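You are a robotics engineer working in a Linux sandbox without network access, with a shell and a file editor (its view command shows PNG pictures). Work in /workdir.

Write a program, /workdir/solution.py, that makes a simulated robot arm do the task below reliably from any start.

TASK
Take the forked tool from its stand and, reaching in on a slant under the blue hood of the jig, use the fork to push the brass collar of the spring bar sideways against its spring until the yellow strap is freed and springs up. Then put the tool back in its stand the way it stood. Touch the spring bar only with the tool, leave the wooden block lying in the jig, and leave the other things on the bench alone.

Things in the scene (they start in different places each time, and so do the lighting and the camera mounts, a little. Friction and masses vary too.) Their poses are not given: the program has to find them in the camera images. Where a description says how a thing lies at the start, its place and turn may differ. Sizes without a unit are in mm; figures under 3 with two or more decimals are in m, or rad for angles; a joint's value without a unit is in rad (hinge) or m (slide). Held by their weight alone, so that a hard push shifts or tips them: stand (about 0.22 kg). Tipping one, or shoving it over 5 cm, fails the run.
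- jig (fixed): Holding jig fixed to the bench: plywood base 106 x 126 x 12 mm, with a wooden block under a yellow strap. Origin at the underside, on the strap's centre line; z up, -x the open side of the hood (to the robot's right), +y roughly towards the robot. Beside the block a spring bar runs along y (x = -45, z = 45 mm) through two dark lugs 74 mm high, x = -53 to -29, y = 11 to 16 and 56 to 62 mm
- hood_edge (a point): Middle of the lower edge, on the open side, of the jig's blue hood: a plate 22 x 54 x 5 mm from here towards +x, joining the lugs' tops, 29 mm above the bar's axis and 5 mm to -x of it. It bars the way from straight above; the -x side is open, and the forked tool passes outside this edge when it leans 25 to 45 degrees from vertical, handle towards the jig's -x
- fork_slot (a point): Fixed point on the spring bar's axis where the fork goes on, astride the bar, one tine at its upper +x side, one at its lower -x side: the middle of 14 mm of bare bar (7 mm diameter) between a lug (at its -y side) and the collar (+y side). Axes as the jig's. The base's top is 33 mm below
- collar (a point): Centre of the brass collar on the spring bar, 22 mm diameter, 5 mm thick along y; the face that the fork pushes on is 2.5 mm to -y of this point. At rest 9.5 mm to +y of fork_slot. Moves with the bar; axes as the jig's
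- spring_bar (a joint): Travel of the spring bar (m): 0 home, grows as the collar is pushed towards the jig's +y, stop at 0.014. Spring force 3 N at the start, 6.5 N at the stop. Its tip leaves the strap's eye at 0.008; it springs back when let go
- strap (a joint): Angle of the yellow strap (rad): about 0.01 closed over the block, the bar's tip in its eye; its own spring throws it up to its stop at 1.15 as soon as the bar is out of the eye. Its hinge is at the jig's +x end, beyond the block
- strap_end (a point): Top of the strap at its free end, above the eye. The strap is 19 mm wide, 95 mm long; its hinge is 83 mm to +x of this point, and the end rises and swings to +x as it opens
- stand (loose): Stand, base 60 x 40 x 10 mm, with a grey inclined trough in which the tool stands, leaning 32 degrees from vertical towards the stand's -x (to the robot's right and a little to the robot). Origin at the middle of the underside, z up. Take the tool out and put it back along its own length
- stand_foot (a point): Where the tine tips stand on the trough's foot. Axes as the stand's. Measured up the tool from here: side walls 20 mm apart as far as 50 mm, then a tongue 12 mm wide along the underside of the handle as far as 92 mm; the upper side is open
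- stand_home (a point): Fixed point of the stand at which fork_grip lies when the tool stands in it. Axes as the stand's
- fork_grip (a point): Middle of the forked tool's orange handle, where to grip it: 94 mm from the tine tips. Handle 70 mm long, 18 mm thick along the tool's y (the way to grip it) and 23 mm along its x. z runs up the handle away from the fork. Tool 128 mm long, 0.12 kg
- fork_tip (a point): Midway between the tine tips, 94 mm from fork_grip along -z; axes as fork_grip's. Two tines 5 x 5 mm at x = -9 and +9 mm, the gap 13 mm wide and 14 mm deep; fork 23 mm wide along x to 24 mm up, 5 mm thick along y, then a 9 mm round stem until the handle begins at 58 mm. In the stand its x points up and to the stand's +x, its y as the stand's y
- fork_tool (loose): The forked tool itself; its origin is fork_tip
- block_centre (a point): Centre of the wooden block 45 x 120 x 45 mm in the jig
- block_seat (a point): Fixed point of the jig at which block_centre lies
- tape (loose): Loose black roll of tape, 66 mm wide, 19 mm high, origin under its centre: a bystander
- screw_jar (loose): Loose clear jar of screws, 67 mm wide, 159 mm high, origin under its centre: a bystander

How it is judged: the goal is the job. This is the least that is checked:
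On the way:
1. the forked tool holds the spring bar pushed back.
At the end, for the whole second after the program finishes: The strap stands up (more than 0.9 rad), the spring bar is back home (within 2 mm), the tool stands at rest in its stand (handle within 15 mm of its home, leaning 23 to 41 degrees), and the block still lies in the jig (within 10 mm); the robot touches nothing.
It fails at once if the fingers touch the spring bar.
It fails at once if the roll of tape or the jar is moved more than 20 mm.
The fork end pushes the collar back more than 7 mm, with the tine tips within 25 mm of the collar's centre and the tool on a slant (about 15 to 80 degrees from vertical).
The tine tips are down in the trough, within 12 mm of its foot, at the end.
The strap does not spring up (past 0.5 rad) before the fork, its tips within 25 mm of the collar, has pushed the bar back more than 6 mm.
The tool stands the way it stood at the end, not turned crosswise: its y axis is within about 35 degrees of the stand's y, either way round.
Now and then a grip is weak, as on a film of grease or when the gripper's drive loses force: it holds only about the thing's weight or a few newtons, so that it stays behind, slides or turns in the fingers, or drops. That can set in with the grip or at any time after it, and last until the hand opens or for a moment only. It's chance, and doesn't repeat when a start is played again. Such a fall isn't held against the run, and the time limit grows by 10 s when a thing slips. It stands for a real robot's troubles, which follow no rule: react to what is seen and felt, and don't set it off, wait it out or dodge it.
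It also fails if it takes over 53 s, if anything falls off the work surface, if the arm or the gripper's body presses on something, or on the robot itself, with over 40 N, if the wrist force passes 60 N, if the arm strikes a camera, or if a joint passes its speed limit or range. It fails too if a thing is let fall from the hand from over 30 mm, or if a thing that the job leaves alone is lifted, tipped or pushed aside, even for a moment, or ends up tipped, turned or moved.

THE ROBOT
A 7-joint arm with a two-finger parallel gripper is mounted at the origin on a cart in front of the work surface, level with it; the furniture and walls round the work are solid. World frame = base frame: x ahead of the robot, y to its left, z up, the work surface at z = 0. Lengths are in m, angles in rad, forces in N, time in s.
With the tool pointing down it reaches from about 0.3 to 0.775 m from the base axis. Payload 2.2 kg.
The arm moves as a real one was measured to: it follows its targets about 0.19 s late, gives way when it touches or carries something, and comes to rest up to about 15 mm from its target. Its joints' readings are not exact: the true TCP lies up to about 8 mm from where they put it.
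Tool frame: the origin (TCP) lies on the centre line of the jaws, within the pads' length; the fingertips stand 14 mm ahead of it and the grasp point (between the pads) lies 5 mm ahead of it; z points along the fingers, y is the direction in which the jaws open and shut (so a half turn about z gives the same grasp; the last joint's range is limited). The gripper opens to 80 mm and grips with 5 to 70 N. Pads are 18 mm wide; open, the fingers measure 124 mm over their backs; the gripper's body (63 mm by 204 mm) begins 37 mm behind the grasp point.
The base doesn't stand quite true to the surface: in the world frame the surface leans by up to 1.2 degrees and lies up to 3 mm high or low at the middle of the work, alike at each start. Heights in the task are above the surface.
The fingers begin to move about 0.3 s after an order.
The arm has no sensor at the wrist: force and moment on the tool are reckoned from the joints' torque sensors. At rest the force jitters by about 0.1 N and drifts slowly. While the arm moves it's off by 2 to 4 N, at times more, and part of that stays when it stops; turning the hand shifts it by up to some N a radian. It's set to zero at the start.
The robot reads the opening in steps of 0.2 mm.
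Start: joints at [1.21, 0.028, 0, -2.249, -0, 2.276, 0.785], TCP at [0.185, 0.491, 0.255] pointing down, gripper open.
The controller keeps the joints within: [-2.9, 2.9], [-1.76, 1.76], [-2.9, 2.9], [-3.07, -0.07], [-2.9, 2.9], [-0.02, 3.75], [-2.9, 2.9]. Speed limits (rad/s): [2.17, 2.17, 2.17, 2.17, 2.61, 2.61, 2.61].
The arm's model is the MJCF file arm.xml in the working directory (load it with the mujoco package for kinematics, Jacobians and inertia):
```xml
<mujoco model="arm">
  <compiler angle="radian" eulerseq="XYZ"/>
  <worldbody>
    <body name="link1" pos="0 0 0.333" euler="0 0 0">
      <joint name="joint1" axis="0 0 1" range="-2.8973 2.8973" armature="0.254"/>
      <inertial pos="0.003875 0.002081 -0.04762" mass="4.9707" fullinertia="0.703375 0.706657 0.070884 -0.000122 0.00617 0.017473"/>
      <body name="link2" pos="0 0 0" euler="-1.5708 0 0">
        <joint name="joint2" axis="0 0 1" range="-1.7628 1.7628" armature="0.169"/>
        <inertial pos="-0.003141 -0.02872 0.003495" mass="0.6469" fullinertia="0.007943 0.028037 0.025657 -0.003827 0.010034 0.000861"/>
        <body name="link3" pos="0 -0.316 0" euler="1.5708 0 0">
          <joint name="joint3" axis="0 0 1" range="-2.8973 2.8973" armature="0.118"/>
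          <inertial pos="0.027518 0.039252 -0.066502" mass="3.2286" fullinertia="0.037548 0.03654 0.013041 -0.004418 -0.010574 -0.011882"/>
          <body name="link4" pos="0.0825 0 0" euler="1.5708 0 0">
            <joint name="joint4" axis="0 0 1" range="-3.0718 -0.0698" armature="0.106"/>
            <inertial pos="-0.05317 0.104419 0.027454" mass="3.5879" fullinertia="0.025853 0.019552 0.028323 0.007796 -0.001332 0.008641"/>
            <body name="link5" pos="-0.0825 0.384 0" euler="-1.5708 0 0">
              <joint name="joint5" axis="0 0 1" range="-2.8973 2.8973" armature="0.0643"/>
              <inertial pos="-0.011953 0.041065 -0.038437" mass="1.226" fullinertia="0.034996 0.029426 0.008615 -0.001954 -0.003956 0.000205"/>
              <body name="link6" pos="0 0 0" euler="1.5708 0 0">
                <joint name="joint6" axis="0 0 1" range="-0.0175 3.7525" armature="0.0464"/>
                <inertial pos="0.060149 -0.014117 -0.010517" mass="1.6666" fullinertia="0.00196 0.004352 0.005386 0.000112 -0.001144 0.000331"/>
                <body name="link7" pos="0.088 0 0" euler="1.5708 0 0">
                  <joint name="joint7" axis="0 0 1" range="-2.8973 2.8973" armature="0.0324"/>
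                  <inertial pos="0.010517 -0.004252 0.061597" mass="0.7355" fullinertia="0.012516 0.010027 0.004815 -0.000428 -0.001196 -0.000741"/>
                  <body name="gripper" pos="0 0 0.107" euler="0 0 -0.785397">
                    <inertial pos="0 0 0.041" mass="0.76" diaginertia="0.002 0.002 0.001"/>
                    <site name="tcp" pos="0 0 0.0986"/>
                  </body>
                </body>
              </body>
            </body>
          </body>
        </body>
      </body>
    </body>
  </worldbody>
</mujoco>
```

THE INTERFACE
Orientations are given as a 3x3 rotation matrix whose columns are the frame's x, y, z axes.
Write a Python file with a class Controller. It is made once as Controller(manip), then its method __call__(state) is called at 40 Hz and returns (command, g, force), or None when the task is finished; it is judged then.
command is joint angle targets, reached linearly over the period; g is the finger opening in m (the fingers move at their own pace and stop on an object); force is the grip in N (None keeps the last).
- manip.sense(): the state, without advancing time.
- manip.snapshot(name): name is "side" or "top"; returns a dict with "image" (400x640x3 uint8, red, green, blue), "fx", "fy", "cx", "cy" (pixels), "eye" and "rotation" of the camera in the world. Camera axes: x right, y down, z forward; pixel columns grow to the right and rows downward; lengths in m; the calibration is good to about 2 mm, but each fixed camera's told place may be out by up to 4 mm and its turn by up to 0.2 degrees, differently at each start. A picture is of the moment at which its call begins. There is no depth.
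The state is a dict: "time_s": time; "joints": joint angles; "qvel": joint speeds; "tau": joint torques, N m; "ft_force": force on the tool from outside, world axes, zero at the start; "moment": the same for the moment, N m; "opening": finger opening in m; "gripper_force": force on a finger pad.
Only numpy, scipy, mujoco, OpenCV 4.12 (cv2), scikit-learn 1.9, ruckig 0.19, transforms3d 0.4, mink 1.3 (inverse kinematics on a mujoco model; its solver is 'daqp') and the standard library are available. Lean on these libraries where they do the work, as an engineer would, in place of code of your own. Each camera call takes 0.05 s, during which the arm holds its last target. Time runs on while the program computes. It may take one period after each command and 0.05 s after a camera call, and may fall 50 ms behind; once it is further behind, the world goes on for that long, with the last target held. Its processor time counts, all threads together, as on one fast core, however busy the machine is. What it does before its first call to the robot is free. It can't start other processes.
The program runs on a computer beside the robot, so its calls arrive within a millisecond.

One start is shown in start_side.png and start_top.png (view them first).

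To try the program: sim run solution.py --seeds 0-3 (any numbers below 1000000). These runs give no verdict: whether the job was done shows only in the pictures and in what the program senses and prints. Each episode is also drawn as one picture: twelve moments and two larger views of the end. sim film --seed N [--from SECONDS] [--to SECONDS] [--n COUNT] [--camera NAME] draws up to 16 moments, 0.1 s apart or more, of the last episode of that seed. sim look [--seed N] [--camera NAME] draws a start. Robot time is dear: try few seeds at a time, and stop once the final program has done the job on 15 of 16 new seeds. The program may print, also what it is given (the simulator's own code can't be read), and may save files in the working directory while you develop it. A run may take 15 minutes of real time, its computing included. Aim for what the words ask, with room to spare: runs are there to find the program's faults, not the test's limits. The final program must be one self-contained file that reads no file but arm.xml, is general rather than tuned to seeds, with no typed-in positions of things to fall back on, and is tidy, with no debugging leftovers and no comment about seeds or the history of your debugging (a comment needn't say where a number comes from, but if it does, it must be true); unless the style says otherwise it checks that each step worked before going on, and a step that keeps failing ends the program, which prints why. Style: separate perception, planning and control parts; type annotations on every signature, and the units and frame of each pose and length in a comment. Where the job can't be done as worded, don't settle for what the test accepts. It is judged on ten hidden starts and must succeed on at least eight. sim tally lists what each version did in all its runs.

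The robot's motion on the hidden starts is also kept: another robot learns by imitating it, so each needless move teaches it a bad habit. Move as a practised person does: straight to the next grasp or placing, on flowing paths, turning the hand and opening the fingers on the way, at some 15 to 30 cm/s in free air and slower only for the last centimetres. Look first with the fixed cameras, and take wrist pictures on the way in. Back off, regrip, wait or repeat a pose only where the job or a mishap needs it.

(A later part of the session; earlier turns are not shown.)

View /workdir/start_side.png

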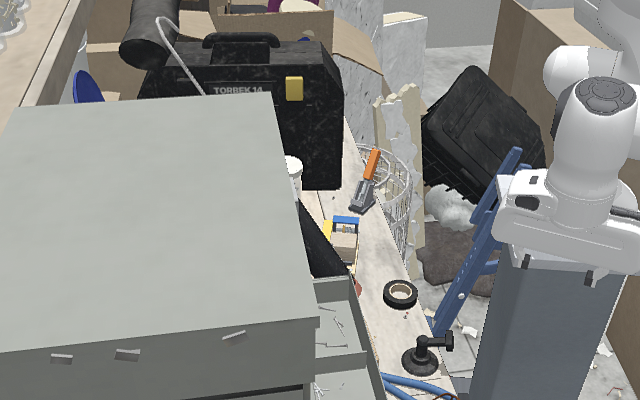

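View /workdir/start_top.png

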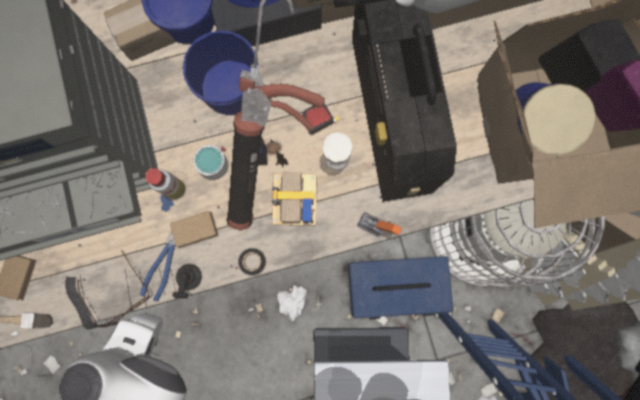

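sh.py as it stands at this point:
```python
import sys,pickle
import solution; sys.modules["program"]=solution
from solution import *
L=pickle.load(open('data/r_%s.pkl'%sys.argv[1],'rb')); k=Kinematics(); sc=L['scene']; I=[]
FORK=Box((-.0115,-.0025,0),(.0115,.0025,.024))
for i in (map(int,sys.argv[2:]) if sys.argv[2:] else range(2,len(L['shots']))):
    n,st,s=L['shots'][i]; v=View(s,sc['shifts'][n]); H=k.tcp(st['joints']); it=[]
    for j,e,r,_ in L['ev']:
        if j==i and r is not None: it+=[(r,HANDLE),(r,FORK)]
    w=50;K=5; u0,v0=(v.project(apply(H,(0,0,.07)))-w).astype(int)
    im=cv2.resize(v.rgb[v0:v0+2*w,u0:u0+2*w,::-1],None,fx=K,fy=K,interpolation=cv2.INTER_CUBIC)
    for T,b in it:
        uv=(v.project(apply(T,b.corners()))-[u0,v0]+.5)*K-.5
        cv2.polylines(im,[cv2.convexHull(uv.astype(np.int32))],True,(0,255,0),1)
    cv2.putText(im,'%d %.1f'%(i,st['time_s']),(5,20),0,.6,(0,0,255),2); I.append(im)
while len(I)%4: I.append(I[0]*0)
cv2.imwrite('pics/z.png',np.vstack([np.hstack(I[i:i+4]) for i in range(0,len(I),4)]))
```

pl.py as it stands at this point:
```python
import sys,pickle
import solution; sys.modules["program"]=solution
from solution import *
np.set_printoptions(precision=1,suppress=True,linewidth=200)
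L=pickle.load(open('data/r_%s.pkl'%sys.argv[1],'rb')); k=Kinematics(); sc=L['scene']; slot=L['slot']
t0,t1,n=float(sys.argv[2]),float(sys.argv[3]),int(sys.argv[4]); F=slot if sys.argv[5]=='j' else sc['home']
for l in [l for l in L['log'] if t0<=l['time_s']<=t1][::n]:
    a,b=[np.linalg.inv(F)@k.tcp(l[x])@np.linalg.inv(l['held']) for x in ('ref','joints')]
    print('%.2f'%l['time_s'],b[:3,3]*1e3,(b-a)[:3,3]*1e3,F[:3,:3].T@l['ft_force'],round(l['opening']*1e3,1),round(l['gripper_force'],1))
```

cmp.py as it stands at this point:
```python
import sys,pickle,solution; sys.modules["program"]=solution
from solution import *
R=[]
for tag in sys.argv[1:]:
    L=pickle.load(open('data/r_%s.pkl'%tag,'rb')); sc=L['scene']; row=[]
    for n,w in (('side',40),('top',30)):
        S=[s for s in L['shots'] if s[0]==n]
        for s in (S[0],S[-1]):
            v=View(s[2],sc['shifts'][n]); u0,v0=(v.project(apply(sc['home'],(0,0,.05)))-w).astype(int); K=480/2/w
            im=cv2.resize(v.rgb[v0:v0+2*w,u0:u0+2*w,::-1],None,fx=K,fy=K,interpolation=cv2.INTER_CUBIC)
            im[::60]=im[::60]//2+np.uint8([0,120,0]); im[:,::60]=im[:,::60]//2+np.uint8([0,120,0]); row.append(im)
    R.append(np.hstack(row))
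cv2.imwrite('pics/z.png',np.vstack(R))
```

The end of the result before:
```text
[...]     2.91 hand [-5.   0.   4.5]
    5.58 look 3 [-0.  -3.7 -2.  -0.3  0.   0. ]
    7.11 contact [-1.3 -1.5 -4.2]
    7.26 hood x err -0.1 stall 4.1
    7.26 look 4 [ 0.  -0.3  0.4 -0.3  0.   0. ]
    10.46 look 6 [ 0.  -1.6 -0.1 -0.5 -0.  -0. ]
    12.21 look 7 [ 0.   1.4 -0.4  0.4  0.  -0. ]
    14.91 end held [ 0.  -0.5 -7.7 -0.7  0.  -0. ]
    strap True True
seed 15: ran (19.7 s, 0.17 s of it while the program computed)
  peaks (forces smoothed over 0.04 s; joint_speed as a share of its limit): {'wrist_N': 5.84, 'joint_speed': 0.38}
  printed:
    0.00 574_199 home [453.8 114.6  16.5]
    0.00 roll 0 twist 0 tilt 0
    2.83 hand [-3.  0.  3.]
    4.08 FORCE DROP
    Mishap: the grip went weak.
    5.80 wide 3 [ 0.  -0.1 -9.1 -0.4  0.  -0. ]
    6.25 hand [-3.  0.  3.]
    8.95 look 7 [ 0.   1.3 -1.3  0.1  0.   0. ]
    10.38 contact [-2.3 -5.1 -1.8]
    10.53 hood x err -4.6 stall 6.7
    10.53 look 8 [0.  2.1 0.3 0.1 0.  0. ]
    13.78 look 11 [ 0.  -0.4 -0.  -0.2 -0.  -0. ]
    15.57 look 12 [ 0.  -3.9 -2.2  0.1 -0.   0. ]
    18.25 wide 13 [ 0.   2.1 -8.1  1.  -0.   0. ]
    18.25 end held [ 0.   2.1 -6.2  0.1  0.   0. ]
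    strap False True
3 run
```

```bash
cd /workdir; python sh.py 483_216 3 4 5 7 10 11 12 13 19 22 23 24; cp pics/z.png pics/z2.png; python pl.py 483_216 7 11 6 j;  python pl.py 574_199 3.3 6 4 h; python pl.py 574_199 9.6 11.2 2 j; python cmp.py 574_199 527_226 483_216
```

View /workdir/pics/z2.png

View /workdir/pics/z.png

```text
7.01 [-7.   4.1 17.7] [ 0.6 -0.1  0.1] [ 2.4 -0.1 -0.7] 22.0 67.6
7.16 [-6.4  3.3 18. ] [ 0.3 -0.9  0.4] [ 0.1  1.1 -1. ] 22.0 67.6
7.31 [-3.8  3.2 18. ] [ 0.3 -1.   0.1] [-0.3  2.1 -0.4] 22.0 67.6
7.46 [-1.8  3.3 17.9] [-0.4 -1.  -0. ] [-0.8  1.1 -0. ] 22.0 67.6
7.61 [ 0.9  3.5 18. ] [-0.4 -0.8 -0.1] [-0.3  0.4 -0.9] 22.0 67.6
7.76 [ 3.   4.1 18.3] [-1.  -0.2  0. ] [-2.   0.6 -1.2] 22.2 67.9
7.91 [ 3.5  4.4 18.4] [-3.1  0.1  0. ] [-3.2 -0.1 -0.9] 22.2 68.2
8.11 [ 1.   2.2 19.2] [-4.3  0.4 -0. ] [-3.1  0.1 -0.7] 22.2 68.3
8.26 [ 1.   1.8 19.1] [-3.8  0.1  0.2] [-2.6  0.9  0.4] 22.2 68.4
8.41 [ 0.4  0.  17.7] [-1.  -0.9  1.1] [-0.8  0.8 -0.1] 22.2 68.0
8.56 [-0.1  1.  15. ] [1.5 0.8 0.4] [ 0.5  0.9 -0.6] 22.2 67.9
8.71 [-0.4  0.9 13.6] [ 1.6  0.7 -0.2] [ 0.9  1.  -0.2] 22.0 67.8
8.86 [-0.8 -0.9 10.1] [ 1.1 -1.   0.4] [0.8 3.2 0.7] 22.0 67.7
9.01 [-1.  -0.5  4.6] [ 0.8 -0.5  0.6] [0.4 0.7 0.9] 22.0 67.8
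9.16 [-0.8  0.  -0.7] [1.  0.1 0.2] [1.2 0.  0.9] 22.0 67.6
9.31 [ 0.3  0.6 -2.4] [ 2.1  0.7 -0.5] [ 0.9 -0.   1.1] 22.0 67.6
9.46 [ 0.2  0.7 -2.4] [ 2.   0.2 -0.6] [ 0.3 -0.4  1.4] 22.0 67.6
9.61 [-1.2  4.6 -3. ] [ 0.7  0.5 -1.5] [ 1.7 -1.  -0.7] 22.0 67.6
9.76 [-1.9 12.2 -3.6] [ 0.1  3.5 -2.6] [ 0.2 -2.5 -0.9] 22.2 67.2
9.91 [-1.6 14.4 -1.5] [ 0.5  1.3 -1. ] [ 0.1 -4.2 -1.8] 22.2 67.1
10.06 [-1.8 18.7 -0.5] [ 0.3  1.2 -0.5] [ 0.2 -4.9 -2.4] 22.2 66.9
10.21 [-1.9 20.5 -0.5] [ 0.2  1.6 -0.7] [ 0.9 -5.2 -2.6] 22.2 66.9
10.36 [-1.9 20.5 -0.5] [ 0.2  1.6 -0.7] [ 0.8 -4.9 -2.9] 22.2 66.9
10.61 [-1.9 20.2 -0.4] [ 0.2  1.2 -0.6] [ 0.8 -4.5 -2.6] 22.2 66.9
10.76 [-2.4 22.  -0.3] [-0.2  0.9 -0.8] [ 0.6 -4.1 -0.8] 22.0 67.2
10.91 [-2.6 23.3  0.4] [-0.4  0.9 -0.3] [-1.  -3.7 -0.8] 22.0 67.3
3.30 [-19.9  -1.3  16.6] [ 0.5  1.6 -1.1] [-0.6 -0.4  1.5] 68.0 0.0
3.40 [-20.   -2.2  14.7] [ 0.2  0.7 -1. ] [-1.2 -0.2  2.4] 68.0 0.0
3.50 [-20.2  -2.9  15. ] [ 0.  -0.1 -0.5] [-0.7  0.2  3.2] 63.9 0.0
3.60 [-20.5  -3.1  15.2] [-0.3 -0.2 -0.3] [-0.7  1.2  2.8] 54.7 0.0
3.70 [-20.4  -3.1  15.2] [-0.2 -0.2 -0.3] [-1.4  1.3  3.7] 44.8 0.3
3.80 [-20.5  -3.1  15.2] [-0.3 -0.2 -0.3] [-1.2  1.1  3. ] 34.9 0.3
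3.90 [-20.5  -3.1  15.2] [-0.3 -0.2 -0.3] [-1.   1.1  3.3] 24.9 0.4
4.00 [-20.5  -3.1  15.2] [-0.3 -0.2 -0.3] [-1.3  1.3  1.2] 23.1 66.6
4.10 [-21.1  -3.2  15.4] [-0.9 -0.3 -0.2] [1.6 0.5 0. ] 22.8 27.3
4.20 [-20.4  -3.2  15.7] [-0.2 -0.3 -0.4] [-2.2 -0.5  0.9] 22.8 22.3
4.30 [-20.6  -3.3  15.8] [-0.1 -0.4 -0.3] [-1.7  0.9  0.4] 22.8 22.3
4.40 [-20.8  -3.3  15.8] [-0.1 -0.4 -0.2] [-1.4  0.8  0.4] 22.8 22.3
4.50 [-20.8  -3.3  15.8] [-0.1 -0.4 -0.2] [-2.   0.8  0.5] 22.8 22.3
4.60 [-20.7  -3.3  15.8] [-0.1 -0.4 -0.2] [-1.1  0.8  1.7] 25.1 0.0
4.70 [-20.8  -3.3  15.8] [-0.1 -0.4 -0.2] [-1.4  1.   1.5] 33.7 0.0
4.80 [-20.7  -3.3  15.8] [-0.1 -0.4 -0.3] [-1.   0.6  1.2] 43.5 0.0
4.90 [-20.8  -3.3  15.8] [-0.1 -0.4 -0.2] [-1.   0.5  1. ] 53.5 0.0
5.00 [-20.9  -3.7  16.5] [-0.2 -0.8 -0. ] [-0.6  0.8  0.6] 63.6 0.0
5.10 [-21.2  -4.7  20.1] [-0.2 -1.8  0.5] [-0.3  0.   1. ] 67.5 0.0
5.20 [-22.   -5.   27.6] [-0.4 -2.1  0.5] [-1.  -0.6  0.2] 68.0 0.0
5.30 [-23.1  -4.6  38.3] [-0.5 -1.7  0.1] [-0.5 -0.3 -0.5] 68.0 0.0
5.40 [-23.7  -4.2  50.1] [-0.2 -1.3 -0.3] [-1.3 -0.2  0.4] 68.0 0.0
5.50 [-24.1  -4.   60.7] [ 0.3 -1.1 -0.3] [-0.6 -0.5  0.8] 68.0 0.0
5.60 [-24.5  -3.7  67.8] [ 0.5 -0.8  0. ] [-0.5 -0.5  0.3] 68.0 0.0
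5.70 [-24.9  -3.4  70.7] [ 0.3 -0.5  0.4] [-0.4 -0.7  0.4] 68.0 0.0
5.80 [-25.   -3.2  70.9] [ 0.2 -0.3  0.4] [-0.6  0.  -0.3] 68.0 0.0
9.60 [-8.4  5.1 21.2] [-0.4  0.9  0.3] [-2.2 -0.6  0.5] 22.5 69.9
9.65 [-8.   5.  18.3] [-0.5  0.8  0.3] [-2.3  0.2  1.5] 22.5 69.9
9.70 [-7.8  4.8 16.1] [-0.5  0.7  0.2] [-2.9 -0.4  1. ] 22.5 69.9
9.75 [-7.6  4.7 14.8] [-0.5  0.6  0.1] [-2.5 -0.3  2.3] 22.5 69.9
9.80 [-7.4  4.6 14.1] [-0.4  0.6 -0. ] [-2.4 -0.4  2.2] 22.5 69.9
9.85 [-7.4  4.5 13.9] [-0.4  0.5 -0.1] [-2.5 -0.3  2.3] 22.5 69.9
9.90 [-7.1  4.2 13.9] [-0.2  0.2 -0.1] [-2.6 -0.3  1.8] 22.5 69.9
9.95 [-6.3  3.9 14. ] [ 0.1 -0.1  0. ] [-2.6 -0.4  2.2] 22.5 69.9
10.00 [-5.4  3.6 14. ] [ 0.3 -0.4  0. ] [-2.2 -0.7  1.9] 22.5 69.9
10.05 [-4.7  3.4 14. ] [ 0.1 -0.6 -0. ] [-3.1 -0.1  2.4] 22.5 69.9
10.10 [-4.8  3.4 13.9] [-0.9 -0.6 -0.1] [-2.9 -0.   2.3] 22.5 69.9
10.15 [-4.8  3.5 13.8] [-1.7 -0.5 -0.2] [-3.1  0.3  2.2] 22.5 69.9
10.20 [-4.5  3.7 13.7] [-2.4 -0.3 -0.3] [-2.9 -0.4  1.4] 22.5 69.9
10.25 [-4.4  3.9 13.7] [-3.2 -0.1 -0.3] [-3.8 -0.8  2.2] 22.5 69.9
10.30 [-4.3  3.8 13.7] [-3.9 -0.2 -0.3] [-4.7 -0.3  1.8] 22.5 69.9
10.35 [-4.2  3.8 13.7] [-4.7 -0.2 -0.3] [-5.6 -0.7  1.4] 22.5 69.9
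10.40 [-4.   3.7 13.7] [-5.5 -0.3 -0.3] [-6.1 -0.2  1.7] 22.5 69.9
10.45 [-3.9  3.7 13.7] [-6.3 -0.3 -0.3] [-7.3 -0.7  1.9] 22.5 69.9
10.50 [-3.8  3.7 13.6] [-6.7 -0.3 -0.4] [-7.3 -0.4  1.6] 22.5 69.9
10.60 [ 0.8  5.8 13.8] [-6.6 -0.2 -0.4] [-7.2 -0.8  1.9] 22.5 69.9
10.65 [ 0.8  5.8 13.8] [-6.6 -0.3 -0.4] [-7.5 -0.7  1.8] 22.5 69.9
10.70 [ 0.8  5.8 13.8] [-6.5 -0.2 -0.4] [-7.5 -0.9  1.8] 22.5 69.9
10.75 [ 0.8  5.8 13.8] [-6.2  0.  -0.3] [-7.2 -0.4  1.9] 22.5 69.9
10.80 [ 0.7  5.4 13.6] [-5.5  0.2 -0.2] [-6.4  0.8  1.5] 22.5 69.9
10.85 [ 0.6  5.  13.3] [-4.4  0.6 -0.1] [-6.3  0.7  1.8] 22.5 69.9
10.90 [ 0.5  4.5 12.7] [-3.1  1.1 -0.1] [-5.8  1.1  2.2] 22.5 69.9
10.95 [ 0.3  3.7 12.2] [-1.7  1.4 -0.1] [-4.9  1.3  2.9] 22.5 69.9
11.00 [ 0.2  2.8 11.7] [-0.4  1.4 -0.1] [-4.5  1.2  2.1] 22.5 69.9
11.05 [ 0.2  1.9 11.4] [0.6 1.2 0. ] [-4.6  1.2  1.9] 22.5 69.9
11.10 [ 0.1  1.1 11.2] [1.2 0.9 0.1] [-3.9  0.6  1.6] 22.5 69.9
11.15 [-0.   0.4 11.1] [1.3 0.3 0.1] [-3.7  0.1  1.8] 22.5 69.9
11.20 [-0.  -0.1 10.9] [ 1.4 -0.1  0. ] [-3.7 -0.1  2.3] 22.5 69.9
```

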